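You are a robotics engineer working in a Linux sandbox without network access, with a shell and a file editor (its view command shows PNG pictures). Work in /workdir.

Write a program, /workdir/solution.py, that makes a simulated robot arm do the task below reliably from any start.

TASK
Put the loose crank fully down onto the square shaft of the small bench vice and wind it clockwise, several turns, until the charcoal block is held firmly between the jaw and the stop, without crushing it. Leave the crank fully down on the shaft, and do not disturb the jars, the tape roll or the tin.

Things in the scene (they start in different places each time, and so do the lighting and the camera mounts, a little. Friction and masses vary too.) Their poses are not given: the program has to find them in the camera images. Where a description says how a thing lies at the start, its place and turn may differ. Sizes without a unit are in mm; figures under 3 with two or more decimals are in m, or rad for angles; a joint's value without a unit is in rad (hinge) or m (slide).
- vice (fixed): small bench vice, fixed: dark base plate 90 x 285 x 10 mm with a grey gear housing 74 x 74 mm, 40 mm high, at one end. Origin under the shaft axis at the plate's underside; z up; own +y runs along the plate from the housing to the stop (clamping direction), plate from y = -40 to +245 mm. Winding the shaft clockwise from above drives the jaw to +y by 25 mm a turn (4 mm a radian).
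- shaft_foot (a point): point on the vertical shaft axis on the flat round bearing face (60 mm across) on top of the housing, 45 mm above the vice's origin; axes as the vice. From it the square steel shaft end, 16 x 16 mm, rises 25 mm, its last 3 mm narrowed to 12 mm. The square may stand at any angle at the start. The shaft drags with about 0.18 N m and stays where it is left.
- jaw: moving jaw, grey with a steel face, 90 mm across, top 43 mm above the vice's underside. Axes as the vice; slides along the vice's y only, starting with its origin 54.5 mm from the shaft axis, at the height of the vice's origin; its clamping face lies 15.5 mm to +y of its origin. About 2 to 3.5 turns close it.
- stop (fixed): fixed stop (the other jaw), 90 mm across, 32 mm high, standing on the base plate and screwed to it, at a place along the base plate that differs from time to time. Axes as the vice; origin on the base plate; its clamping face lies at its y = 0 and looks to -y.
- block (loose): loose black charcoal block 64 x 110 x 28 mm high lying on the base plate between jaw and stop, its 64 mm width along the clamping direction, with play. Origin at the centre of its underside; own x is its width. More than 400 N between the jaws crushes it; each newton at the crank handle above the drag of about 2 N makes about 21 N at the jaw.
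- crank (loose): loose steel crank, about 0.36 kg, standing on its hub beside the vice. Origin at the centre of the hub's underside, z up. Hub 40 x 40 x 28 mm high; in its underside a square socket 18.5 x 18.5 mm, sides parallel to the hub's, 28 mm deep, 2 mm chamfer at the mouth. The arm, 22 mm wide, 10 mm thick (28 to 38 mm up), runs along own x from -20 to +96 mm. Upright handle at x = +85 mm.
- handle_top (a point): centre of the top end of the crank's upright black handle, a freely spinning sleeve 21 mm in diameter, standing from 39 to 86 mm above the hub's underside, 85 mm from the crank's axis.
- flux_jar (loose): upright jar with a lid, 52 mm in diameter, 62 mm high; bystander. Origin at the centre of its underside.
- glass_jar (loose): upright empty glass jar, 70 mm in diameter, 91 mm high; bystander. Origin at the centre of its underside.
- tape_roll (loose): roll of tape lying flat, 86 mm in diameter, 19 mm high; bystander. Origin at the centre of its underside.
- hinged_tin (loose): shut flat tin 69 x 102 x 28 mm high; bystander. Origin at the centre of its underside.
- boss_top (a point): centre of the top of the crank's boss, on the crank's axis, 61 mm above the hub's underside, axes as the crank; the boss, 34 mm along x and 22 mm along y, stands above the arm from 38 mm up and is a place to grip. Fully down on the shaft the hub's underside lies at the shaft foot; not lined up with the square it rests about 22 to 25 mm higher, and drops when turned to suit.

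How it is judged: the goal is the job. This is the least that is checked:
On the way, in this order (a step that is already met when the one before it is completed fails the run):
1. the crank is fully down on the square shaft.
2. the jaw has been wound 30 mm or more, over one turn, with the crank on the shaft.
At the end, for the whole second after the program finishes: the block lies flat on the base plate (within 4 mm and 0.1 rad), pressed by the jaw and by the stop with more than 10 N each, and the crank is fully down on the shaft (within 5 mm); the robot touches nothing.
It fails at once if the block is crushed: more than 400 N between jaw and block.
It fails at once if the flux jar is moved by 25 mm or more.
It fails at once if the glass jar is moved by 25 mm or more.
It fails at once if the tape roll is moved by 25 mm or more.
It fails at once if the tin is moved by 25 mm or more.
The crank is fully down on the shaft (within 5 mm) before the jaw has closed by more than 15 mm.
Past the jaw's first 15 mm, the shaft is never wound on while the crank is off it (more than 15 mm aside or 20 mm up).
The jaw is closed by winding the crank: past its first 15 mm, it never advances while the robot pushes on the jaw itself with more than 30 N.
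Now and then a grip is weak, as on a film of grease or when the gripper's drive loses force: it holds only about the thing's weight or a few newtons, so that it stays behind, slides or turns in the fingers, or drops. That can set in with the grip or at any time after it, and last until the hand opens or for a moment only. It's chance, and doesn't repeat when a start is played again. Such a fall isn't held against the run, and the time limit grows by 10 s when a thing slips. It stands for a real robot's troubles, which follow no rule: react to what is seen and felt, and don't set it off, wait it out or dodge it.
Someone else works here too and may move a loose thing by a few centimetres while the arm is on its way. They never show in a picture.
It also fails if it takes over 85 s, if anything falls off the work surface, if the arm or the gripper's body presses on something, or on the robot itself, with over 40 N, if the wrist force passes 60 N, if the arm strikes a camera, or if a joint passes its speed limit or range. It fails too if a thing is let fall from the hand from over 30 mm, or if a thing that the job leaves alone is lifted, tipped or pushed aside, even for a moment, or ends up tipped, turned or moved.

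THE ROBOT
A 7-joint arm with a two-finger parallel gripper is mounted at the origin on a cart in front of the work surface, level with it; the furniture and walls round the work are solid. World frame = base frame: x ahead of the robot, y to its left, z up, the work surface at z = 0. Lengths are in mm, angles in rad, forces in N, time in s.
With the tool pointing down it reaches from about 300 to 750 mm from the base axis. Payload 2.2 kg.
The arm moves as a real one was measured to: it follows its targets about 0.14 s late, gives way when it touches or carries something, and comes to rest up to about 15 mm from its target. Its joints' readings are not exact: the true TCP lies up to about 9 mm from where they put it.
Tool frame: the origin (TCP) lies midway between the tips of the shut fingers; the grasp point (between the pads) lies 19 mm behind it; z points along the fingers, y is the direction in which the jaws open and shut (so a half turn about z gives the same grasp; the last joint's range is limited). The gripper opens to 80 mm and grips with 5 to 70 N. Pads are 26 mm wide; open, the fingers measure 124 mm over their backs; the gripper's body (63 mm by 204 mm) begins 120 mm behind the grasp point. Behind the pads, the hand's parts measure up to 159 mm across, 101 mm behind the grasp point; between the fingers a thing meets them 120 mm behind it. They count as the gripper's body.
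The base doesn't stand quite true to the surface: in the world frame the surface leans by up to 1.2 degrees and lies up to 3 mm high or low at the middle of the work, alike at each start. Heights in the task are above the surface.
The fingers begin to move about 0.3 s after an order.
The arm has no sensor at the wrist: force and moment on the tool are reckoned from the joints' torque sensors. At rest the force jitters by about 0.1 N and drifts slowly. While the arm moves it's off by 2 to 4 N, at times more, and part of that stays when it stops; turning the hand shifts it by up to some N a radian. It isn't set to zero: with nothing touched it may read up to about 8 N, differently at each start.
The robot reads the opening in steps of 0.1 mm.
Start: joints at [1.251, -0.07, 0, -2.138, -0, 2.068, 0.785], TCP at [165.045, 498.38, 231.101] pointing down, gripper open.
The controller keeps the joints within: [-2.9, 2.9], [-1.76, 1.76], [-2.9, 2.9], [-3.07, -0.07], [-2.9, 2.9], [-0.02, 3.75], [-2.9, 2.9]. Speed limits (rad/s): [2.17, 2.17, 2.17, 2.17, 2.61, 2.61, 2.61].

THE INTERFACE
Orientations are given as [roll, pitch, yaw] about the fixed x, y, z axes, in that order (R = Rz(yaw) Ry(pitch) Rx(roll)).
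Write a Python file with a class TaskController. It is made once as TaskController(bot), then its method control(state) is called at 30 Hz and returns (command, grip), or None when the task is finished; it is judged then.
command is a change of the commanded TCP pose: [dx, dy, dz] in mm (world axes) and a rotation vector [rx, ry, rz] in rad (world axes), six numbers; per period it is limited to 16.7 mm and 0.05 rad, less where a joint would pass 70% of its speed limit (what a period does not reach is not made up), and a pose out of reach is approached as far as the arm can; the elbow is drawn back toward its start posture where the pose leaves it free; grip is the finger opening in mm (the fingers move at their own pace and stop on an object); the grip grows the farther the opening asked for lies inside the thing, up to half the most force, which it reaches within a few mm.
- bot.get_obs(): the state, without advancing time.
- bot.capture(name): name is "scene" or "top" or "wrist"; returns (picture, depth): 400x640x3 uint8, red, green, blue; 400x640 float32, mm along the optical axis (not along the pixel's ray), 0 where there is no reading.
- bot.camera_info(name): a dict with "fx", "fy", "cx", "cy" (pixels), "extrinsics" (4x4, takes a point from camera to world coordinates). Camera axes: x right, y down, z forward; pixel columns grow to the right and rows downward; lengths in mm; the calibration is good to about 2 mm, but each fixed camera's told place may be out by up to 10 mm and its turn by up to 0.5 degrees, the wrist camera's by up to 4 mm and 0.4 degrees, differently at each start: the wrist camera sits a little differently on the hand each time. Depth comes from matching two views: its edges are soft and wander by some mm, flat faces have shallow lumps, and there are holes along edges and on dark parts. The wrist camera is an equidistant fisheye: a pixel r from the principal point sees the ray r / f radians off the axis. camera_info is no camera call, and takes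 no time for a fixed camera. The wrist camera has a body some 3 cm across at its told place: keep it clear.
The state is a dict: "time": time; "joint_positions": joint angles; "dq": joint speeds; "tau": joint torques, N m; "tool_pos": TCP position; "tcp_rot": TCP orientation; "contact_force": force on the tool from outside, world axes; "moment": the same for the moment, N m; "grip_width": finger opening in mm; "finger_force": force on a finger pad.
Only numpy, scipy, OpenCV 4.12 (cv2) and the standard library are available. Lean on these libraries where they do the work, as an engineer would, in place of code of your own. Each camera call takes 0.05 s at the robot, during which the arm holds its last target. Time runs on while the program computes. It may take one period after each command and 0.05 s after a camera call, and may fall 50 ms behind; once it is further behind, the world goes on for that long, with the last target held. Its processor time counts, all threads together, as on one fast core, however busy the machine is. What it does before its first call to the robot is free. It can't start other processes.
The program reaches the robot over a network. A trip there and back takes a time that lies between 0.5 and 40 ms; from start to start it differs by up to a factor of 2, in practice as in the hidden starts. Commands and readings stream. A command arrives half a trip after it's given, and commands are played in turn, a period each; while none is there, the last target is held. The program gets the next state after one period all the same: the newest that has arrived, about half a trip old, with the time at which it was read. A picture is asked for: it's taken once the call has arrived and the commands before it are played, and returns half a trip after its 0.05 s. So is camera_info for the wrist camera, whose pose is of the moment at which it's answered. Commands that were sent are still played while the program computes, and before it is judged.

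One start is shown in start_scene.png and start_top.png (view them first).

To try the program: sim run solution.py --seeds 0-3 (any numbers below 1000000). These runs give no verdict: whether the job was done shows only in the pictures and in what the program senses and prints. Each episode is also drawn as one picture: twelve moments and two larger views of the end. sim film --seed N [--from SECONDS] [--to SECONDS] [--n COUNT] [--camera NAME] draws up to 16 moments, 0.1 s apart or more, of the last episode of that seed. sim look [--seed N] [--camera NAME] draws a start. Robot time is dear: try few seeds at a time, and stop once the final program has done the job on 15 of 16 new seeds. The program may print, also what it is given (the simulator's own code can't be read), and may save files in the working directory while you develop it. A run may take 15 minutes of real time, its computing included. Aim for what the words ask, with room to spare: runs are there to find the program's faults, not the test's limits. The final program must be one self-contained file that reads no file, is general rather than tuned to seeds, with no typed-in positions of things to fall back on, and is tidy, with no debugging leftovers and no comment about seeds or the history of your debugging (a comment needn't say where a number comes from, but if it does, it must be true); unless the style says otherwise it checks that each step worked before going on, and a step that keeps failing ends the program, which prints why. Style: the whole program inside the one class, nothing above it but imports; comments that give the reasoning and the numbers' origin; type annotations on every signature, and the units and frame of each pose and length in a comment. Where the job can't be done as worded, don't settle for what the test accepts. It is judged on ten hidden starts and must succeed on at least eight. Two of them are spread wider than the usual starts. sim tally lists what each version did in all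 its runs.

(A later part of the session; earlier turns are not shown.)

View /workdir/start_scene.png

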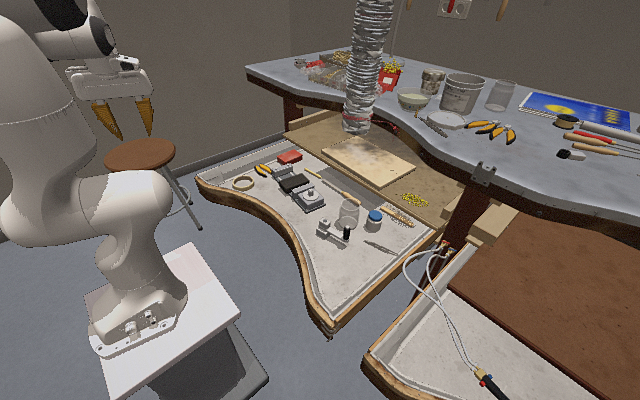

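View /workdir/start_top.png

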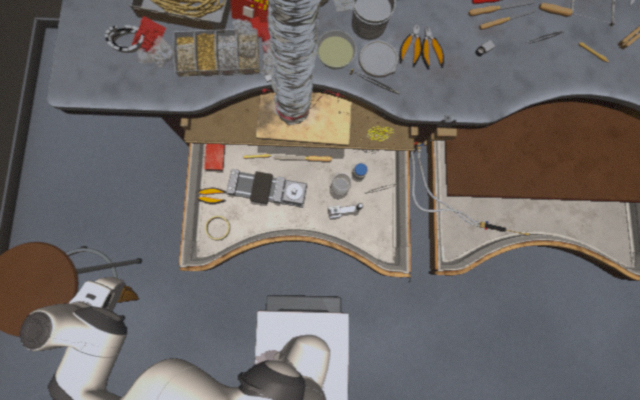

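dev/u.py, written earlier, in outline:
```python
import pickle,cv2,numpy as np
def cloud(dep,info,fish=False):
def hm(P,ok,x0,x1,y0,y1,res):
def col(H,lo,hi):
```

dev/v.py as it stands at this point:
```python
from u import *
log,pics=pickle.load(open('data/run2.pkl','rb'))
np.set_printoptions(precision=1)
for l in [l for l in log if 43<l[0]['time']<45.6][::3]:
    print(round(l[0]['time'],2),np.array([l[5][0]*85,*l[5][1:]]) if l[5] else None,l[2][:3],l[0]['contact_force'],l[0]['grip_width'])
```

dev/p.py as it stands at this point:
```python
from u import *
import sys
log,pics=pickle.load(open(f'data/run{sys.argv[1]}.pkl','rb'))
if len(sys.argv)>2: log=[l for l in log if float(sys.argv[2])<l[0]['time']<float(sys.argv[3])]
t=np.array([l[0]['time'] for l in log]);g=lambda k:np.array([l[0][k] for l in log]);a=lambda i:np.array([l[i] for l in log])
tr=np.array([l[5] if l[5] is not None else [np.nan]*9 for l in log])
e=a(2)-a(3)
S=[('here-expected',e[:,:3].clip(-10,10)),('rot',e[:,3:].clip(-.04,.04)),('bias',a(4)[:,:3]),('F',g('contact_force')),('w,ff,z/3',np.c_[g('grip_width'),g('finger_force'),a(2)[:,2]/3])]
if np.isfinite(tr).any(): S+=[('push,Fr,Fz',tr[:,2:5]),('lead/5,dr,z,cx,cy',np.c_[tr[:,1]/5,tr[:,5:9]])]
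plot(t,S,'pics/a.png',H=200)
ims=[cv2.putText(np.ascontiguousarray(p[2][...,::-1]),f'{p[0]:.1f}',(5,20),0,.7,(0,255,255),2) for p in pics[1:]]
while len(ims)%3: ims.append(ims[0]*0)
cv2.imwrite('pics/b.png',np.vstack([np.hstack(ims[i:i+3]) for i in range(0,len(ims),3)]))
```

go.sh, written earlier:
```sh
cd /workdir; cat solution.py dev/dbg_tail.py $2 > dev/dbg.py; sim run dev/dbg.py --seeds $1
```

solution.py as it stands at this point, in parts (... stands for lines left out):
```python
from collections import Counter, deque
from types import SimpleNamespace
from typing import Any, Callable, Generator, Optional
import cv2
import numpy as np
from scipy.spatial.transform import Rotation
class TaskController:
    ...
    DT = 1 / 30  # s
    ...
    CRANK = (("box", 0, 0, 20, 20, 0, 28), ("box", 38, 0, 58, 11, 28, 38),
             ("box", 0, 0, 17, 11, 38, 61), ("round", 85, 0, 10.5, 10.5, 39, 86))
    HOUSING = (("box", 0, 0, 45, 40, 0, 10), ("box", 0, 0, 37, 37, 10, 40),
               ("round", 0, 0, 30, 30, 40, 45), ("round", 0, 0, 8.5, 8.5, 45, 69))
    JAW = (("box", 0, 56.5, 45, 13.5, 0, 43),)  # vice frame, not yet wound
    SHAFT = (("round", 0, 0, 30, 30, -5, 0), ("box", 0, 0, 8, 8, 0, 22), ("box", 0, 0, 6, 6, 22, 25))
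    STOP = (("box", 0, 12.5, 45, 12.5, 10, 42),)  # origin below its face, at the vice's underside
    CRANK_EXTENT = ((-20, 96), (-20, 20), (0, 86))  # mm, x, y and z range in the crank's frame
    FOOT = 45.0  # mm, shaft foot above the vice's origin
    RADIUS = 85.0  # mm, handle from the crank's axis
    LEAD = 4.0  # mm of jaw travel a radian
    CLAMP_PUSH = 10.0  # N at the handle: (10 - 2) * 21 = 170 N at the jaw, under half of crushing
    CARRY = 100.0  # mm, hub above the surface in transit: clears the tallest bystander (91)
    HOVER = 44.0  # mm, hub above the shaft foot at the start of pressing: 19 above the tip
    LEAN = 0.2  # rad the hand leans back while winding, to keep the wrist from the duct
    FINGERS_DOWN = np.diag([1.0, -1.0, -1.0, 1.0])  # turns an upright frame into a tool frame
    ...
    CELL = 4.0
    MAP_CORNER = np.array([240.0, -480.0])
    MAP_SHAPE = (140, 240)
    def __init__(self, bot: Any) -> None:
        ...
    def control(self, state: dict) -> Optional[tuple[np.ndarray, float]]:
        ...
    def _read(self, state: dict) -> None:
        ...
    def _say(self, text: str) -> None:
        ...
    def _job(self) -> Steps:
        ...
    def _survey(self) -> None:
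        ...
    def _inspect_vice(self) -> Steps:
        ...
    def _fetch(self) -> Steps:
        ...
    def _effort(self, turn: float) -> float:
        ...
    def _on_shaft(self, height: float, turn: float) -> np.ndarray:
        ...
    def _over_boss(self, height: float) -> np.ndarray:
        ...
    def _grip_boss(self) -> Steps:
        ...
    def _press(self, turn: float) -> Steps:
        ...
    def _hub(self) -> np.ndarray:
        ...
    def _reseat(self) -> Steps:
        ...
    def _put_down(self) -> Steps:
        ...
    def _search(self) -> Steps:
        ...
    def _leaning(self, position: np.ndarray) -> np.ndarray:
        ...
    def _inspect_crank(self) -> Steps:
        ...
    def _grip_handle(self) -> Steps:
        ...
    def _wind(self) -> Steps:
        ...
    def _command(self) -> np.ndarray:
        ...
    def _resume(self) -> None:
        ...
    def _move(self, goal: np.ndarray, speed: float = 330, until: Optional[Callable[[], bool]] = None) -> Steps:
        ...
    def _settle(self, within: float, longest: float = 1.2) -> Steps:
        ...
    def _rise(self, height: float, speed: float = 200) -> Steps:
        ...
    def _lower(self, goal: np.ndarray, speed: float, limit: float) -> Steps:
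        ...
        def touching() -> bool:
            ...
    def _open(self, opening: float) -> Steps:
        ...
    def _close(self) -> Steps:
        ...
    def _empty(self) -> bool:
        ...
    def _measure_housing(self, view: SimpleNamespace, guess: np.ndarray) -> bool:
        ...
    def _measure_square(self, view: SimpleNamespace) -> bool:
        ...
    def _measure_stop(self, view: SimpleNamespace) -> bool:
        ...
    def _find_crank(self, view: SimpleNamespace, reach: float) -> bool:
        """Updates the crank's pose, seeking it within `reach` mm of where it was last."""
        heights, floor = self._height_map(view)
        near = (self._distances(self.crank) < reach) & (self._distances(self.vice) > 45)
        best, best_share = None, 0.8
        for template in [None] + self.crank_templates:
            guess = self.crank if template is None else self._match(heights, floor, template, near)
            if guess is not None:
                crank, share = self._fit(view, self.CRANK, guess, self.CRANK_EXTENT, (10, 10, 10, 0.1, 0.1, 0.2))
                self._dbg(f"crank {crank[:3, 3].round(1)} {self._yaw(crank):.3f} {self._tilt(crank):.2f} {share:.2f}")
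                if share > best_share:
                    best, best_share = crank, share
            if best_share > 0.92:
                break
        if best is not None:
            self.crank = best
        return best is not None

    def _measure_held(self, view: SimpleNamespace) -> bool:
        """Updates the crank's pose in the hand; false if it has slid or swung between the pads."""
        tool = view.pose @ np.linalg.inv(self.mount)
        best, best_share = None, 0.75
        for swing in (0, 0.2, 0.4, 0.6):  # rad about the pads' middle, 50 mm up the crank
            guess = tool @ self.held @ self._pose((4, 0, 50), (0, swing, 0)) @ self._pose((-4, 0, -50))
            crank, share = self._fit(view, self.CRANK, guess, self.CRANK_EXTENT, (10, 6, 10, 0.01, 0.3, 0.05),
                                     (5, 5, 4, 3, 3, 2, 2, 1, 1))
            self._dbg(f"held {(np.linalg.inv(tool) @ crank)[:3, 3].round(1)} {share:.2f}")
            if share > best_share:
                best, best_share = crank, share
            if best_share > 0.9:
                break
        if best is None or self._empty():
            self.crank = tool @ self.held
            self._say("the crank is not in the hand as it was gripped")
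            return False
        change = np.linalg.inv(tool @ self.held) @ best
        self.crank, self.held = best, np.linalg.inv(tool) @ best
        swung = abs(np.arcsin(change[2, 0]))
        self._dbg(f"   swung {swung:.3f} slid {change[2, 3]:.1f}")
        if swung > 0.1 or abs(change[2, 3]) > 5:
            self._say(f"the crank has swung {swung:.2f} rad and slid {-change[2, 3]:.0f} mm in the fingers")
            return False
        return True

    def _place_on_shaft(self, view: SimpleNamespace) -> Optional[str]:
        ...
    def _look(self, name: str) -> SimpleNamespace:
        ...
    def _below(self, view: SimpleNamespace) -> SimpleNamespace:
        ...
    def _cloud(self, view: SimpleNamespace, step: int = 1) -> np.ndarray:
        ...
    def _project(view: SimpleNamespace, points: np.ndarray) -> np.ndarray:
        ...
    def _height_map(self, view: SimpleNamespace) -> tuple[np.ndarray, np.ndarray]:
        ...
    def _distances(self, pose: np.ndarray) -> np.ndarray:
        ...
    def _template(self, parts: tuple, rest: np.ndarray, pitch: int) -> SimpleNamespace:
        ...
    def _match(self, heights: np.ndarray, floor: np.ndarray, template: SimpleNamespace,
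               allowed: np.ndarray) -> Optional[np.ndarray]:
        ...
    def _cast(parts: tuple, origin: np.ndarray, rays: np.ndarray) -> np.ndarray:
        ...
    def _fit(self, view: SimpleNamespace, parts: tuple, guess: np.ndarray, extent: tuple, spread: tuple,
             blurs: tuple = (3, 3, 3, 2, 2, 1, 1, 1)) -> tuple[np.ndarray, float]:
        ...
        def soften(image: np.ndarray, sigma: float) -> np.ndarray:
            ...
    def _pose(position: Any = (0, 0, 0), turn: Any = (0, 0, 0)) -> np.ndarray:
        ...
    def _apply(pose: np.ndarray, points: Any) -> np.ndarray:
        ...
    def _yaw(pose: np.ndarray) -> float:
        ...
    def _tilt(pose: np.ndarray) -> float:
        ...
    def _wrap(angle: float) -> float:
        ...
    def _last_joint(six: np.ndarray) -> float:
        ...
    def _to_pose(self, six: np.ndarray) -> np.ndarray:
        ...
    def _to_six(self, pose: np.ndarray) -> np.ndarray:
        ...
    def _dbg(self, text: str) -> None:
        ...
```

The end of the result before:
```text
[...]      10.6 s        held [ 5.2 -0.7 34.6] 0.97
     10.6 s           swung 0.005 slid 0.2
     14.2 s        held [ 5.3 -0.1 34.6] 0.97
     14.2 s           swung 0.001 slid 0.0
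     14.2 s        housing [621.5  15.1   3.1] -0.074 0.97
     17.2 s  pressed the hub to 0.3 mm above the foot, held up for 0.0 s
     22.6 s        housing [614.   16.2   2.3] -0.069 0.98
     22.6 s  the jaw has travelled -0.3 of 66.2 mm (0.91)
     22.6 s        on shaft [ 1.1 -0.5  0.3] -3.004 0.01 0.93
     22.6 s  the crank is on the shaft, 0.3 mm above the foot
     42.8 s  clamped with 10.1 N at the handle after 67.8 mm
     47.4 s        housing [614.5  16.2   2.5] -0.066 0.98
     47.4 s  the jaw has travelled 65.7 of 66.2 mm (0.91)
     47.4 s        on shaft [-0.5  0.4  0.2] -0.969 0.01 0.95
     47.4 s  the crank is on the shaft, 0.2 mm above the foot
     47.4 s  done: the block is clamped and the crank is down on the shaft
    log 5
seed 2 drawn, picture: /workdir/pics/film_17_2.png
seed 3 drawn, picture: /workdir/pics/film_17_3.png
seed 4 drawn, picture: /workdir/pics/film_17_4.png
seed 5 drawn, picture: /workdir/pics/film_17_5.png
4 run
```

```bash
cd /workdir; cat > dev/end.py <<'E'
from u import *
import sys
S=[];ims=[]
for r in sys.argv[1:]:
    log,pics=pickle.load(open(f'data/run{r}.pkl','rb'))
    k=max(i for i,l in enumerate(log) if l[5] is not None)
    L=log[k-110:k+70];t=np.array([l[0]['time'] for l in L]);t-=t[0]
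    a=log[k][5][0];tr=np.array([l[5] if l[5] is not None else [np.nan]*9 for l in L])
    W=[l for l in log[k-250:k-60] if l[5] is not None]
    print(r,'last angle',round((a+np.pi)%(2*np.pi)-np.pi,3),'max',round((np.nanmin(tr[:,0])+np.pi)%(2*np.pi)-np.pi,3),'free push',np.mean([l[5][2] for l in W[-70:]]).round(1))
    F=np.array([l[0]['contact_force'] for l in L]);b=np.array([-np.sin(a),np.cos(a),0]);P=np.array([l[2][:3] for l in L])
    pu=F@b;pu-=np.nanmean(pu-tr[:,2])
    plot(t,[(f'{r} push, pos, ff/3, w-18',np.c_[pu,(-(P-P[110])@b).clip(-14,14),[l[0]['finger_force']/3 for l in L],np.clip([l[0]['grip_width']-18 for l in L],0,12)])],'pics/a.png',H=300)
    ims.append(cv2.imread('pics/a.png'))
cv2.imwrite('pics/a.png',np.vstack(ims))
E
python3 dev/end.py 6 4 3 5
```

View /workdir/pics/a.png

```text
6 last angle -0.287 max -0.341 free push 2.6
4 last angle -1.447 max -1.5 free push 1.7
3 last angle 0.518 max 0.466 free push 2.8
5 last angle -1.129 max -1.18 free push 3.0
```

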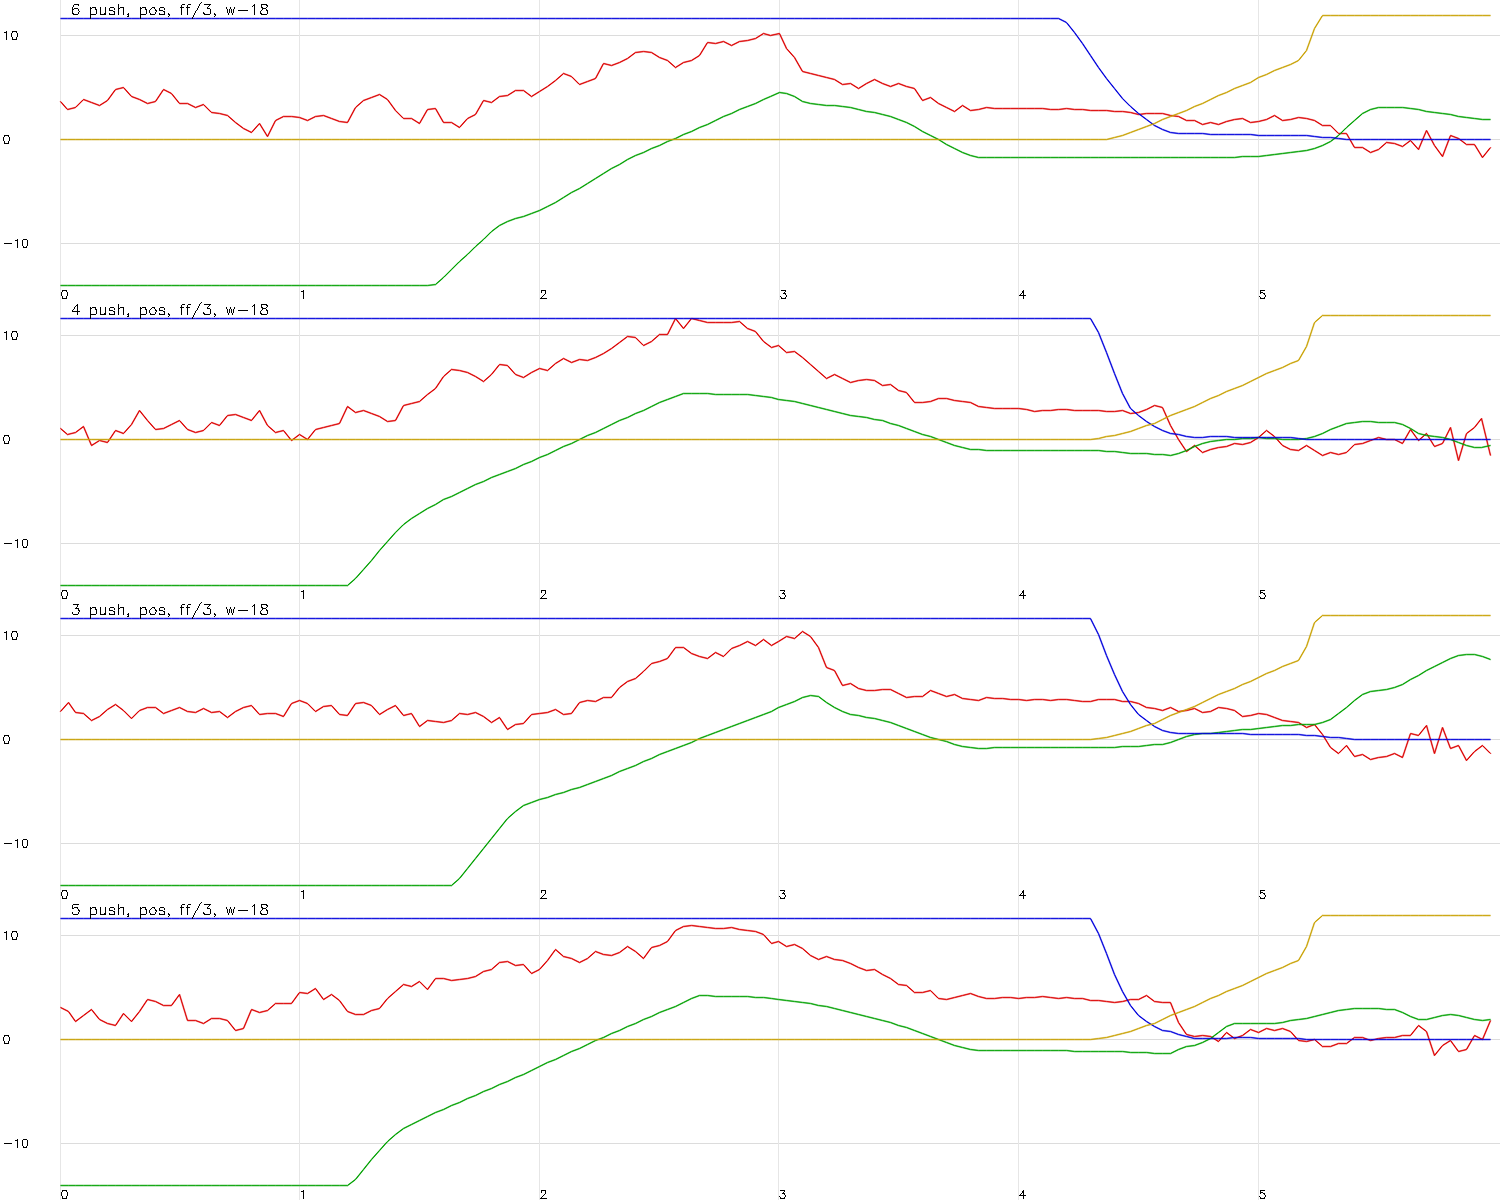

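```bash
cd /workdir; cat > dev/probe.py <<'E'
_B2=TaskController
class TaskController(_B2):
    def _job(s):
        yield from super()._job()
        yield from s._wait(2)
        yield from s._grip_handle()
        axes=s.vice[:3,:3];a0=s._yaw(np.linalg.inv(s.vice)@s.crank)
        c=s.here[:3]-85*axes@(np.cos(a0),np.sin(a0),0);aim=a0;s.servo[:3]=0;out=[]
        for ph,(v,stop) in enumerate(((9,lambda d,p:p>8.5),(-45,lambda d,p:d<-36),(40,lambda d,p:d>-12),(9,lambda d,p:p>8.5))):
            for i in range(300):
                x,y,z=(s.here[:3]-c)@axes;a=a0+s._wrap(np.arctan2(y,x)-a0)
                f=s.force-s.rest_force;o=axes@(np.cos(a),np.sin(a),0);p=f@(axes@(-np.sin(a),np.cos(a),0))
                s.bias[:3]+=s.DT*(1.5*(f@o)*o+(0,0,1.5*f[2]-3*z))
                out.append((ph,(a0-a)*85,p))
                if stop((a0-a)*85,p): break
                aim-=v/85*s.DT;s.goal[:3]=c+85*axes@(np.cos(aim),np.sin(aim),0)
                yield
        np.save(f'data/probe{int(s.full_travel)}.npy',out)
    def _wait(s,T):
        for i in range(int(T*30)): yield
E
(bash dev/go.sh 2-3 dev/probe.py) | grep -E "seed|clamped|on shaft|Error"; cat > dev/v.py <<'E'
from u import *
import glob
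ims=[]
for f in glob.glob('data/probe*.npy'):
    d=np.load(f);im=np.full((500,1400,3),255,np.uint8)
    fx=lambda x:900+x*20;fy=lambda y:330-y*30
    for x in range(-45,25,5): cv2.line(im,(fx(x),0),(fx(x),500),(220,)*3);cv2.putText(im,str(x),(fx(x),495),0,.4,(0,0,0))
    for y in range(-5,11): cv2.line(im,(0,fy(y)),(1400,fy(y)),(220,)*3 if y else (0,0,0));cv2.putText(im,str(y),(0,fy(y)),0,.4,(0,0,0))
    for ph,c in enumerate([(0,0,255),(150,150,150),(255,150,0),(255,0,0)]):
        q=d[d[:,0]==ph];cv2.polylines(im,[np.c_[fx(q[:,1]),fy(q[:,2])].astype(np.int32)],False,c,2)
    cv2.putText(im,f,(50,20),0,.6,(0,0,0));ims.append(im)
cv2.imwrite('pics/a.png',np.vstack(ims))
E
python3 dev/v.py
```

View /workdir/pics/a.png

```text
seed 2: ran (64.29 s, 0.99 s of it while the program computed)
     20.3 s        on shaft [ 0.6 -0.1  0.8] 0.173 0.01 0.96
     41.4 s  clamped with 10.2 N at the handle after 77.1 mm
     45.7 s        on shaft [-0.3  0.2  0.7] -0.150 0.00 0.96
     45.7 s  done: the block is clamped and the crank is down on the shaft
seed 3: ran (65.52 s, 0.67 s of it while the program computed)
     23.1 s        on shaft [ 0.6 -0.6  0.7] -3.002 0.01 0.92
     42.5 s  clamped with 10.0 N at the handle after 69.0 mm
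     47.1 s        on shaft [-0.2  0.1  0.5] -1.308 0.01 0.95
     47.1 s  done: the block is clamped and the crank is down on the shaft
seed 2 drawn, picture: /workdir/pics/film_19_2.png
seed 3 drawn, picture: /workdir/pics/film_19_3.png
```

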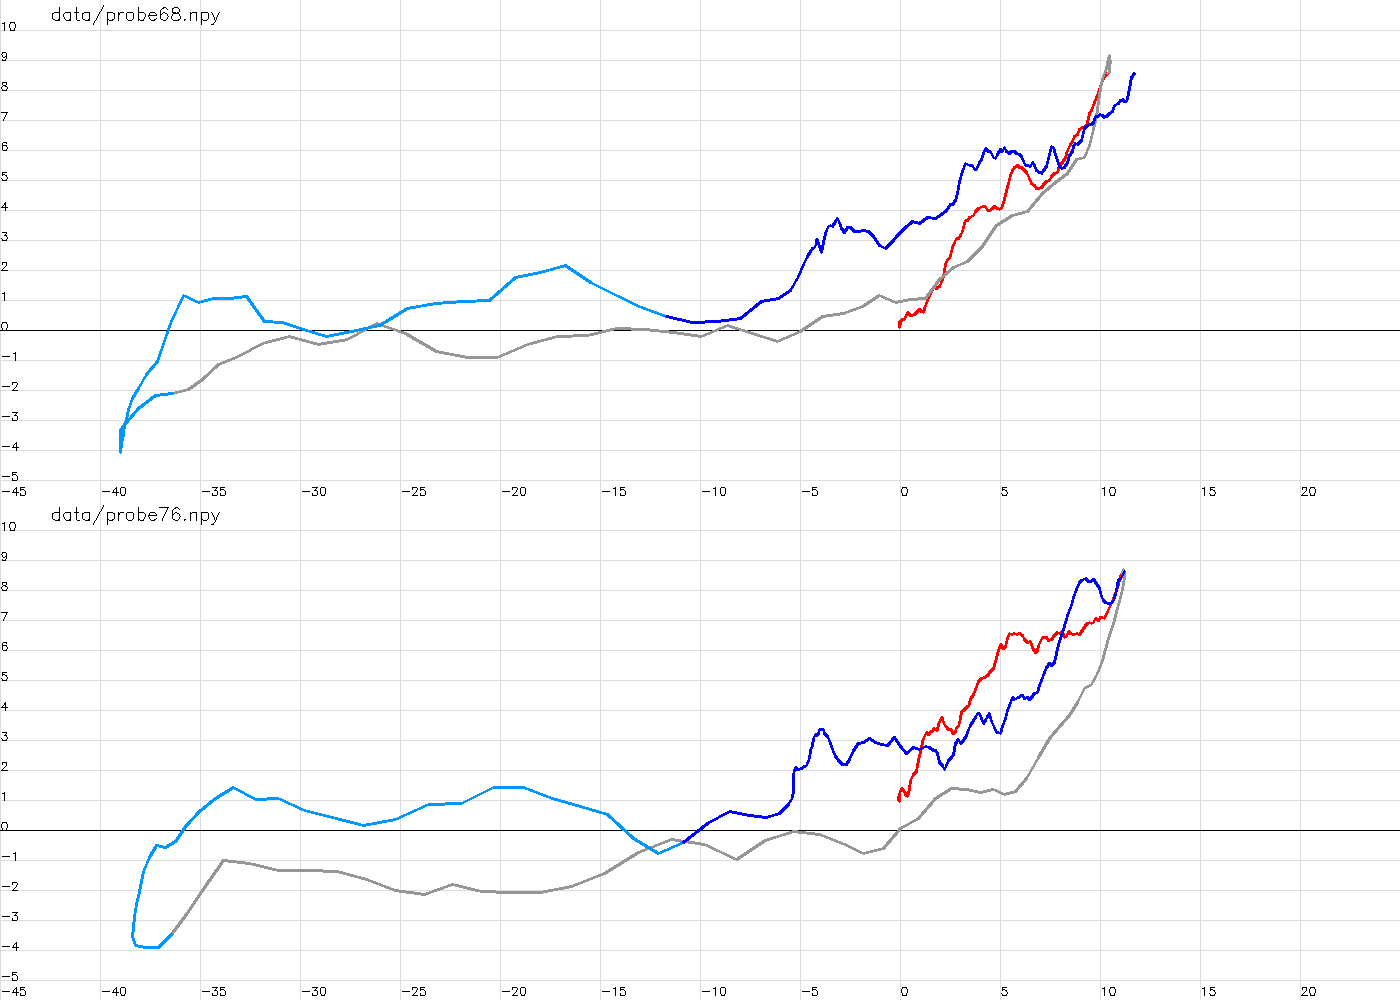

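```bash
cd /workdir; cat > dev/probe.py <<'E'
_B2=TaskController
class TaskController(_B2):
    def _wind(s):
        r=yield from super()._wind()
        a=[l[5][0] for l in s.log if l[5] is not None][-1]
        s.servo[:]=0;s.opening=80
        g=s.vice@s._pose((0,0,45),(0,0,a+.13));out=[]
        for k in range(22):
            v=s._look('wrist');g,sh=s._fit(v,s.CRANK,g,s.CRANK_EXTENT,(5,5,5,.05,.05,.2))
            out.append((round(s.state['time'],1),round(s._wrap(s._yaw(np.linalg.inv(s.vice)@g)-a),4),round(sh,2)))
            for i in range(2 if k<8 else 12): yield
        print(out);s.servo[:]=1
        return r
E
(bash dev/go.sh 6-7 dev/probe.py)
```

```text
seed 6: ran (55.93 s, 2.46 s of it while the program computed)
  peaks (forces smoothed over 0.04 s; joint_speed as a share of its limit): {'wrist_N': 9.82, 'joint_speed': 0.5}
  printed:
      2.9 s        housing [547.1   3.9   7.6] -0.038 0.95
      2.9 s        square -0.790 twist -0.067 1.00
      2.9 s        stop 0.96
      2.9 s  shaft at [547.   4.], 72.9 mm to close
      5.3 s        crank [ 451.8 -162.7    8.7] -1.401 0.01 0.94
      6.6 s        crank [ 450.9 -162.2    8.4] -1.403 0.01 0.92
      6.6 s        crank [ 450.9 -162.2    8.4] -1.403 0.01 0.91
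      6.6 s        crank [ 450.9 -162.2    8.4] -1.403 0.01 0.91
      9.9 s        held [-4.3 -0.3 36.1] 0.87
      9.9 s        held [-4.3 -0.3 36. ] 0.87
      9.9 s        held [-4.3 -0.2 36. ] 0.87
      9.9 s        held [-4.3 -0.2 36. ] 0.87
      9.9 s           swung 0.004 slid 0.4
     12.9 s        held [-4.2  0.2 36.1] 0.88
     12.9 s        held [-4.2  0.1 36.1] 0.88
     12.9 s        held [-4.2  0.2 36.1] 0.88
     12.9 s        held [-4.2  0.2 36.1] 0.88
     12.9 s           swung 0.000 slid 0.0
     12.9 s        housing [547.6   0.9   7.4] -0.020 0.96
     15.9 s  pressed the hub to 0.5 mm above the foot, held up for 0.0 s
     20.8 s        housing [5.463e+02 2.000e-01 7.500e+00] -0.041 0.98
     20.8 s  the jaw has travelled -0.7 of 72.9 mm (0.91)
     20.8 s        on shaft [0.7 0.2 0.1] -0.766 0.02 0.97
     20.8 s  the crank is on the shaft, 0.1 mm above the foot
     41.6 s  clamped with 10.0 N at the handle after 74.0 mm
    [(43.9, np.float64(0.1341), 0.92), (44.1, np.float64(0.1317), 0.92), (44.2, np.float64(0.1333), 0.91), (44.4, np.float64(0.1315), 0.91), (44.6, np.float64(0.1328), 0.91), (44.8, np.float64(0.1333), 0.91), (45.0, np.float64(0.1338), 0.91), (45.2, np.float64(0.1326), 0.92), (45.3, np.float64(0.1325), 0.91), (45.9, np.float64(0.1328), 0.92), (46.4, np.float64(0.1333), 0.91), (46.9, np.float64(0.1324), 0.91), (47.4, np.float64(0.1344), 0.91), (47.9, np.float64(0.1345), 0.91), (48.4, np.float64(0.1341), 0.91), (48.9, np.float64(0.1323), 0.91), (49.5, np.float64(0.1329), 0.91), (50.0, np.float64(0.1327), 0.91), (50.5, np.float64(0.1333), 0.91), (51.0, np.float64(0.1324), 0.92), (51.5, np.float64(0.1316), 0.91), (52.0, np.float64(0.1333), 0.92)]
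     54.3 s        housing [5.463e+02 3.000e-01 7.400e+00] -0.037 0.98
     54.3 s  the jaw has travelled 72.6 of 72.9 mm (0.91)
     54.3 s        on shaft [ 0.2 -0.3  0.2] -0.426 0.02 0.94
     54.3 s  the crank is on the shaft, 0.2 mm above the foot
     54.3 s  done: the block is clamped and the crank is down on the shaft
    log 9
seed 7: ran (56.11 s, 1.11 s of it while the program computed)
  peaks (forces smoothed over 0.04 s; joint_speed as a share of its limit): {'wrist_N': 10.78, 'joint_speed': 0.51}
  printed:
      3.6 s        housing [584.1 -66.7   4.7] -0.088 0.96
      3.6 s        square 0.366 twist -0.008 1.00
      3.6 s        stop 0.96
      3.6 s  shaft at [584. -67.], 80.5 mm to close
      5.7 s        crank [ 459.1 -122.1    5.2] -1.218 0.01 0.94
      7.0 s        crank [ 459.4 -121.1    5.3] -1.212 0.01 0.92
      7.0 s        crank [ 459.4 -121.1    5.3] -1.212 0.01 0.92
      7.0 s        crank [ 459.4 -121.1    5.3] -1.212 0.01 0.92
     10.1 s        held [-4.  -2.6 34.2] 0.87
     10.1 s        held [-4.  -2.6 34.2] 0.87
     10.1 s        held [-4.  -2.6 34.2] 0.87
     10.1 s        held [-4.  -2.4 34.2] 0.87
     10.1 s           swung 0.006 slid 0.3
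     12.4 s        held [-4.   0.1 34.3] 0.87
     12.4 s        held [-4.   0.1 34.3] 0.87
     12.4 s        held [-4.   0.1 34.3] 0.87
     12.4 s        held [-4.   0.1 34.3] 0.87
     12.4 s           swung 0.001 slid -0.1
     12.4 s        housing [584.8 -71.3   4.6] -0.079 0.99
     15.9 s  pressed the hub to 0.7 mm above the foot, held up for 0.0 s
     21.2 s        housing [585.  -71.1   4.4] -0.089 0.99
     21.2 s  the jaw has travelled 0.2 of 80.5 mm (0.91)
     21.2 s        on shaft [ 0.4 -0.6  0.5] -1.189 0.01 0.94
     21.2 s  the crank is on the shaft, 0.5 mm above the foot
     42.7 s  clamped with 10.0 N at the handle after 81.2 mm
    [(45.3, np.float64(0.1486), 0.85), (45.4, np.float64(0.146), 0.88), (45.5, np.float64(0.1454), 0.88), (45.6, np.float64(0.1492), 0.88), (45.8, np.float64(0.1387), 0.89), (45.9, np.float64(0.1376), 0.89), (46.0, np.float64(0.135), 0.9), (46.1, np.float64(0.137), 0.89), (46.2, np.float64(0.1364), 0.9), (46.7, np.float64(0.1379), 0.9), (47.2, np.float64(0.1354), 0.9), (47.6, np.float64(0.1354), 0.9), (48.1, np.float64(0.1356), 0.9), (48.5, np.float64(0.1358), 0.9), (49.0, np.float64(0.1353), 0.9), (49.5, np.float64(0.1348), 0.9), (49.9, np.float64(0.1378), 0.9), (50.4, np.float64(0.1378), 0.9), (50.8, np.float64(0.1367), 0.89), (51.3, np.float64(0.1367), 0.89), (51.8, np.float64(0.1363), 0.9), (52.2, np.float64(0.1375), 0.9)]
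     54.6 s        housing [584.9 -70.9   4.7] -0.090 0.99
     54.6 s  the jaw has travelled 79.8 of 80.5 mm (0.92)
     54.6 s        on shaft [0.1 0.2 0.6] -2.416 0.02 0.92
     54.6 s  the crank is on the shaft, 0.6 mm above the foot
     54.6 s  done: the block is clamped and the crank is down on the shaft
    log 10
seed 6 drawn, picture: /workdir/pics/film_21_6.png
seed 7 drawn, picture: /workdir/pics/film_21_7.png
2 run
```

```bash
cd /workdir; sed -i 's/if best_share > 0.92:/if best_share > 0.9:/; /^            if best_share > 0.9:$/{x;s/^/x/;/^xx$/{x;s/0.9/0.85/;b};x}' solution.py; grep -n "best_share > " solution.py; bash dev/go.sh 8-13 > out.txt; grep -vE "^ +[0-9.]+ s {7}" out.txt | grep -v drawn
```

```text
613:            if best_share > 0.9:
630:            if best_share > 0.85:
seed 8: ran (45.01 s, 0.84 s of it while the program computed)
  peaks (forces smoothed over 0.04 s; joint_speed as a share of its limit): {'wrist_N': 10.61, 'joint_speed': 0.5}; upsets: ['crank was moved 16 mm at 2.3 s']
  printed:
      3.0 s  shaft at [561. -21.], 59.3 mm to close
     16.0 s  pressed the hub to -0.0 mm above the foot, held up for 0.0 s
     21.0 s  the jaw has travelled -0.5 of 59.3 mm (0.92)
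     21.0 s  the crank is on the shaft, 0.1 mm above the foot
     38.9 s  clamped with 10.1 N at the handle after 60.7 mm
     43.5 s  the jaw has travelled 58.8 of 59.3 mm (0.92)
     43.5 s  the crank is on the shaft, 0.3 mm above the foot
     43.5 s  done: the block is clamped and the crank is down on the shaft
    log 12
seed 9: ran (77.55 s, 1.02 s of it while the program computed)
  peaks (forces smoothed over 0.04 s; joint_speed as a share of its limit): {'wrist_N': 12.56, 'joint_speed': 0.51}; upsets: ['crank was moved 22 mm at 4.5 s']
  printed:
      3.5 s  shaft at [597.  11.], 80.1 mm to close
     23.5 s  pressed the hub to 4.4 mm above the foot, held up for 6.0 s
     30.6 s  found the crank at [ 496. -280.    9.], tilted by 0.02
     32.6 s  shaft at [597.  10.], 80.0 mm to close
     45.3 s  pressed the hub to -0.2 mm above the foot, held up for 0.0 s
     49.0 s  the jaw has travelled -1.0 of 80.0 mm (0.90)
     49.0 s  the crank is on the shaft, 0.2 mm above the foot
     71.6 s  clamped with 10.1 N at the handle after 81.3 mm
     76.0 s  the jaw has travelled 80.2 of 80.0 mm (0.91)
     76.0 s  the crank is on the shaft, 0.2 mm above the foot
     76.0 s  done: the block is clamped and the crank is down on the shaft
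    log 14
seed 10: ran (44.06 s, 0.77 s of it while the program computed)
  peaks (forces smoothed over 0.04 s; joint_speed as a share of its limit): {'wrist_N': 10.85, 'joint_speed': 0.5}
  printed:
      3.1 s  shaft at [538. -82.], 59.6 mm to close
     15.4 s  pressed the hub to -0.0 mm above the foot, held up for 0.0 s
     20.0 s  the jaw has travelled -0.7 of 59.6 mm (0.90)
     20.0 s  the crank is on the shaft, 0.3 mm above the foot
     37.7 s  clamped with 10.0 N at the handle after 60.5 mm
     42.5 s  the jaw has travelled 58.9 of 59.6 mm (0.90)
     42.5 s  the crank is on the shaft, 0.2 mm above the foot
     42.5 s  done: the block is clamped and the crank is down on the shaft
    log 11
seed 11: ran (47.66 s, 0.67 s of it while the program computed)
  peaks (forces smoothed over 0.04 s; joint_speed as a share of its limit): {'wrist_N': 11.81, 'joint_speed': 0.51}
  printed:
      3.1 s  shaft at [521. -19.], 81.7 mm to close
     15.4 s  pressed the hub to 0.7 mm above the foot, held up for 0.0 s
     20.1 s  the jaw has travelled -0.4 of 81.7 mm (0.89)
     20.1 s  the crank is on the shaft, 0.7 mm above the foot
     41.7 s  clamped with 10.1 N at the handle after 82.1 mm
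     46.1 s  the jaw has travelled 81.1 of 81.7 mm (0.90)
     46.1 s  the crank is on the shaft, 0.4 mm above the foot
     46.1 s  done: the block is clamped and the crank is down on the shaft
    log 13
seed 12: ran (53.63 s, 0.7 s of it while the program computed)
  peaks (forces smoothed over 0.04 s; joint_speed as a share of its limit): {'wrist_N': 10.9, 'joint_speed': 0.5}
  printed:
      2.8 s  shaft at [546.  45.], 61.8 mm to close
      9.1 s  the crank has swung 0.00 rad and slid 19 mm in the fingers
     12.6 s  found the crank at [ 470. -313.   10.], tilted by 0.03
     24.8 s  pressed the hub to 0.5 mm above the foot, held up for 0.0 s
     28.7 s  the jaw has travelled -0.3 of 61.8 mm (0.90)
     28.7 s  the crank is on the shaft, -0.0 mm above the foot
     47.4 s  clamped with 10.0 N at the handle after 63.5 mm
     52.1 s  the jaw has travelled 61.5 of 61.8 mm (0.91)
     52.1 s  the crank is on the shaft, 0.1 mm above the foot
     52.1 s  done: the block is clamped and the crank is down on the shaft
    log 16
seed 13: ran (49.18 s, 0.72 s of it while the program computed)
  peaks (forces smoothed over 0.04 s; joint_speed as a share of its limit): {'wrist_N': 11.18, 'joint_speed': 0.55}; upsets: ['crank was moved 32 mm at 2.0 s']
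  printed:
      3.6 s  shaft at [593. -42.], 80.9 mm to close
     17.0 s  pressed the hub to -0.1 mm above the foot, held up for 0.0 s
     20.8 s  the jaw has travelled -0.7 of 80.9 mm (0.88)
     20.8 s  the crank is on the shaft, 0.2 mm above the foot
     42.7 s  clamped with 10.0 N at the handle after 82.3 mm
     47.7 s  the jaw has travelled 80.9 of 80.9 mm (0.77)
     47.7 s  the crank is on the shaft, 0.2 mm above the foot
     47.7 s  done: the block is clamped and the crank is down on the shaft
    log 15
6 run
```

```bash
cd /workdir; sed -n '/^seed 9/,/^seed 10/p' out.txt | head -30; sed -n '/^seed 12/,/^seed 13/p' out.txt | head -24; python3 dev/p.py 14 8 28; sim film --seed 9 --from 13 --to 26 --n 12 --camera wrist
```

View /workdir/pics/a.png

```text
seed 9: ran (77.55 s, 1.02 s of it while the program computed)
  peaks (forces smoothed over 0.04 s; joint_speed as a share of its limit): {'wrist_N': 12.56, 'joint_speed': 0.51}; upsets: ['crank was moved 22 mm at 4.5 s']
  printed:
      3.5 s        housing [597.3  10.9   6.6] 0.079 0.95
      3.5 s        square -0.784 twist -0.026 1.00
      3.5 s        stop 0.95
      3.5 s  shaft at [597.  11.], 80.1 mm to close
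      5.8 s        crank [ 5.146e+02 -2.773e+02 -3.000e-01] 0.191 0.25 0.24
      5.8 s        crank [ 498.1 -275.8    8.1] 0.116 0.01 0.92
      7.2 s        crank [ 498.1 -276.7    8.3] 0.125 0.02 0.94
      8.6 s        crank [ 497.1 -277.4    8.3] 0.122 0.02 0.92
     11.5 s        held [-4.4  0.2 33.8] 0.85
     11.5 s           swung 0.003 slid -0.0
     15.1 s        held [-4.4  0.4 33.8] 0.86
     15.1 s           swung 0.000 slid 0.0
     15.1 s        housing [597.8   9.1   6.2] 0.077 0.87
     23.5 s  pressed the hub to 4.4 mm above the foot, held up for 6.0 s
     30.6 s        crank [ 496.3 -279.9    9. ] 0.118 0.02 0.94
     30.6 s  found the crank at [ 496. -280.    9.], tilted by 0.02
     32.6 s        housing [597.4   9.9   6.8] 0.077 0.96
     32.6 s        square -0.780 twist -0.077 1.00
     32.6 s        stop 0.95
     32.6 s  shaft at [597.  10.], 80.0 mm to close
     34.8 s        crank [ 495.9 -278.1    8.4] 0.114 0.01 0.93
     36.1 s        crank [ 495.8 -278.1    8.3] 0.108 0.02 0.92
     39.0 s        held [-4.  -0.  33.9] 0.86
     39.0 s           swung 0.009 slid 0.1
     42.5 s        held [-3.9  0.3 34. ] 0.86
     42.5 s           swung 0.002 slid -0.1
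     42.5 s        housing [597.6   9.2   6.4] 0.079 0.87
seed 12: ran (53.63 s, 0.7 s of it while the program computed)
  peaks (forces smoothed over 0.04 s; joint_speed as a share of its limit): {'wrist_N': 10.9, 'joint_speed': 0.5}
  printed:
      2.8 s        housing [546.5  45.1   7.2] -0.101 0.94
      2.8 s        square 0.619 twist -0.062 0.99
      2.8 s        stop 0.95
      2.8 s  shaft at [546.  45.], 61.8 mm to close
      5.3 s        crank [ 472.9 -311.1   10.6] 0.821 0.02 0.93
      6.6 s        crank [ 472.6 -310.7    9.7] 0.829 0.02 0.91
      9.1 s        held [-3.9 -2.6 52.4] 0.89
      9.1 s           swung 0.004 slid -19.1
      9.1 s  the crank has swung 0.00 rad and slid 19 mm in the fingers
     12.6 s        crank [ 470.  -312.6   10.1] 0.824 0.03 0.96
     12.6 s  found the crank at [ 470. -313.   10.], tilted by 0.03
     13.7 s        crank [ 470.4 -310.5    9.8] 0.833 0.01 0.93
     15.1 s        crank [ 470.4 -310.4   10. ] 0.836 0.02 0.93
     18.3 s        held [-5.6 -2.4 37.4] 0.88
     18.3 s           swung 0.041 slid -1.4
     22.0 s        held [-5.9  0.3 37.3] 0.88
     22.0 s           swung 0.002 slid 0.0
     22.0 s        housing [547.5  39.9   6.7] -0.092 0.87
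     24.8 s  pressed the hub to 0.5 mm above the foot, held up for 0.0 s
     28.7 s        housing [543.4  40.    6.9] -0.099 0.98
     28.7 s  the jaw has travelled -0.3 of 61.8 mm (0.90)
picture: /workdir/pics/part_0_9.png
```

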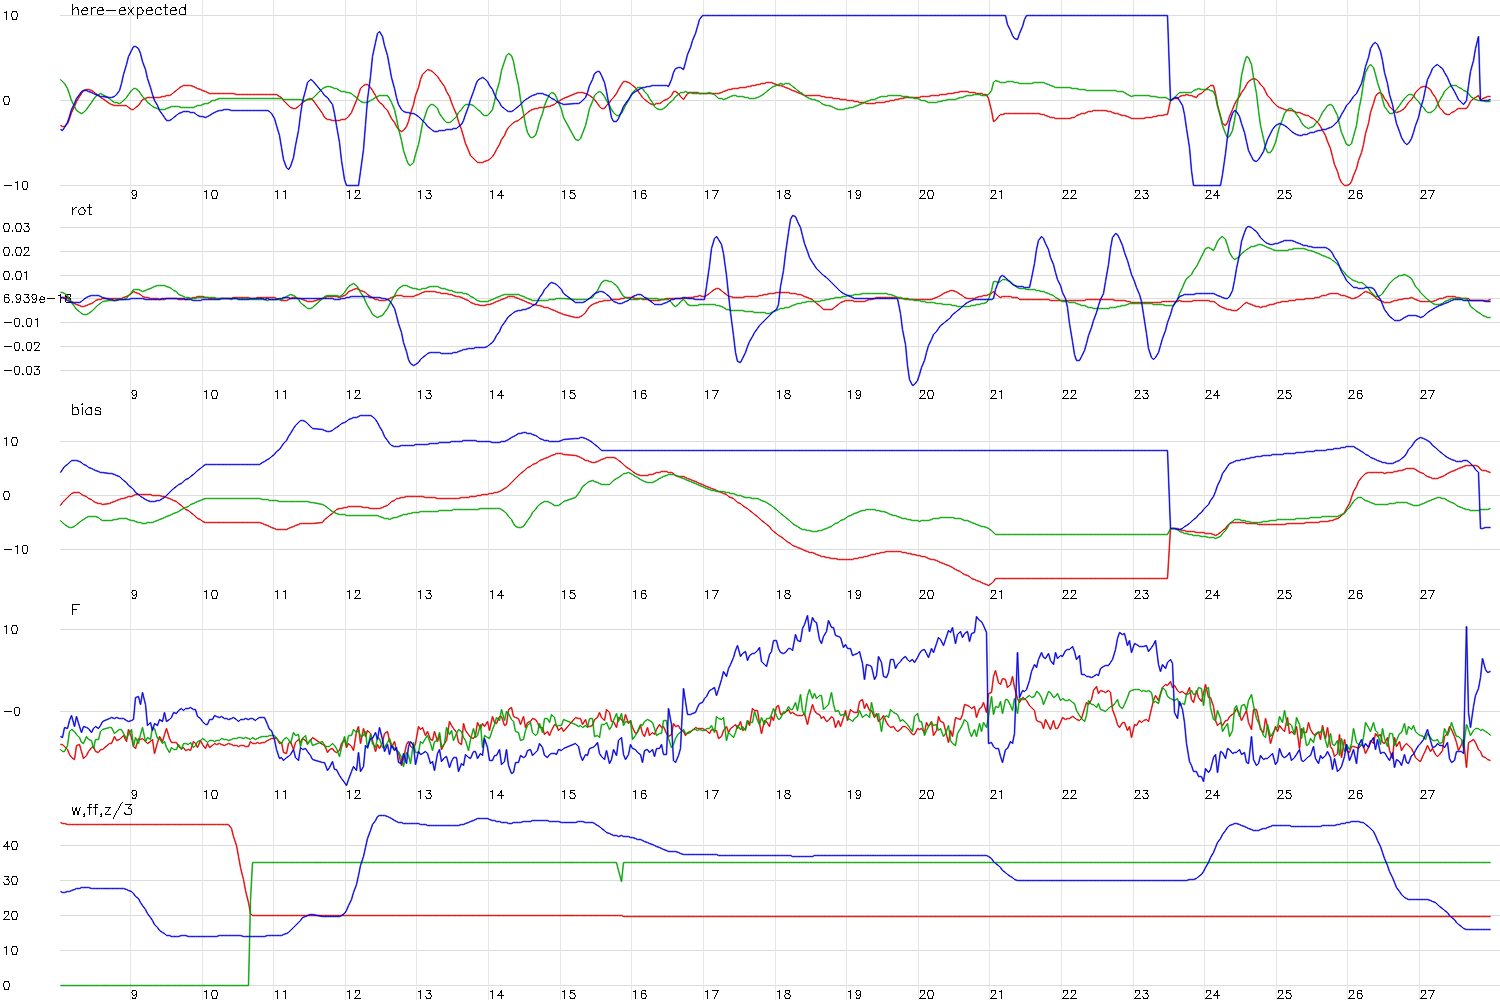

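View /workdir/pics/part_0_9.png

```bash
cd /workdir; cat > dev/v.py <<'E'
from u import *
log,pics=pickle.load(open('data/run14.pkl','rb'))
for l in [l for l in log if 15.6<l[0]['time']<16.1]: print(round(l[0]['time'],2),l[0]['grip_width'],round(l[0]['finger_force'],2),l[0]['contact_force'].round(1))
for r in range(3,17):
    log,pics=pickle.load(open(f'data/run{r}.pkl','rb'))
    w=np.array([l[0]['grip_width'] for l in log]);f=np.array([l[0]['finger_force'] for l in log]);o=np.array([l[6] for l in log]);t=np.array([l[0]['time'] for l in log])
    m=(o==0)&(np.roll(o,30)==0)
    k=np.flatnonzero(m);seg=np.split(k,np.flatnonzero(np.diff(k)>1)+1)
    print(r,[(round(t[s[0]]),round(w[s].min(),1),round(w[s].max(),1),round(f[s].min(),1),round(f[s].max(),1)) for s in seg if len(s)])
E
python3 dev/v.py | sed 's/np.float64//g'
```

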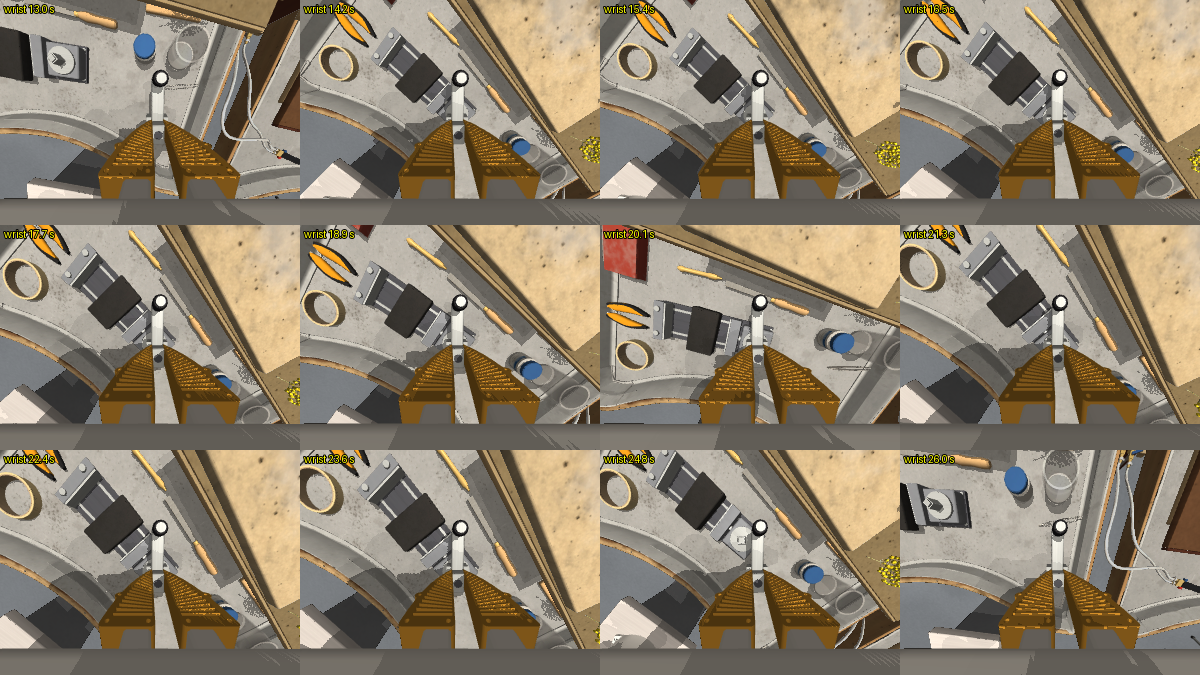

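```text
15.62 19.897000000000002 34.99 [-1.  -1.5 -5.8]
15.65 19.897000000000002 34.99 [ 0.3 -1.3 -4.7]
15.68 19.897000000000002 34.99 [-0.  -2.1 -6.3]
15.72 19.897000000000002 34.99 [-1.1 -1.8 -5.8]
15.75 19.897000000000002 34.99 [-1.1 -1.1 -4.6]
15.78 19.897000000000002 34.99 [-1.8 -0.2 -5.3]
15.82 19.796 32.87 [-0.7 -1.1 -3.4]
15.85 19.796 29.58 [-0.9 -0.2 -3.1]
15.88 19.493 35.0 [-1.2 -1.6 -5.2]
15.92 19.493 35.0 [-0.3 -1.2 -5.8]
15.95 19.493 35.0 [-1.4 -1.3 -5.2]
15.98 19.493 35.0 [-1.1 -1.  -4. ]
16.02 19.493 35.0 [-1.9 -3.4 -4.4]
16.05 19.493 35.0 [-2.6 -2.9 -4.5]
16.08 19.493 35.0 [-2.5 -2.4 -4.9]
3 [(9, (20.0), (20.0), (35.0), (35.0)), (23, (17.9), (17.9), (35.0), (35.0))]
4 [(10, (19.9), (20.0), (35.0), (35.0)), (27, (18.0), (18.0), (35.0), (35.0))]
5 [(10, (19.9), (20.0), (35.0), (35.0)), (26, (18.0), (18.0), (35.0), (35.0))]
6 [(9, (19.9), (19.9), (35.0), (35.0)), (24, (16.7), (16.7), (35.0), (35.0))]
7 [(11, (19.7), (19.7), (35.0), (35.0)), (27, (16.7), (16.7), (35.0), (35.0)), (53, (16.6), (16.6), (35.0), (35.0))]
8 [(9, (20.0), (20.0), (34.9), (35.0)), (24, (18.0), (18.0), (35.0), (35.0)), (51, (18.0), (18.0), (35.0), (35.0))]
9 [(9, (19.9), (19.9), (35.0), (35.0)), (24, (17.9), (17.9), (35.0), (35.0))]
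10 [(9, (20.0), (20.0), (35.0), (35.0)), (25, (18.0), (18.0), (35.0), (35.0))]
11 [(9, (20.1), (20.1), (34.8), (34.9)), (24, (18.0), (18.0), (35.0), (35.0))]
12 [(10, (20.0), (20.0), (35.1), (35.2)), (24, (17.9), (18.0), (35.0), (35.0))]
13 [(9, (19.9), (20.0), (35.0), (35.0)), (24, (18.0), (18.0), (35.0), (35.0))]
14 [(11, (19.5), (19.9), (29.6), (35.1)), (38, (19.8), (19.8), (35.0), (35.0)), (53, (16.6), (16.6), (35.0), (35.0))]
15 [(10, (19.9), (19.9), (35.8), (35.9)), (24, (18.0), (18.0), (35.0), (35.0))]
16 [(9, (19.0), (21.1), (12.2), (12.2)), (17, (19.4), (19.6), (32.2), (35.1)), (32, (16.4), (16.5), (35.0), (35.0))]
```

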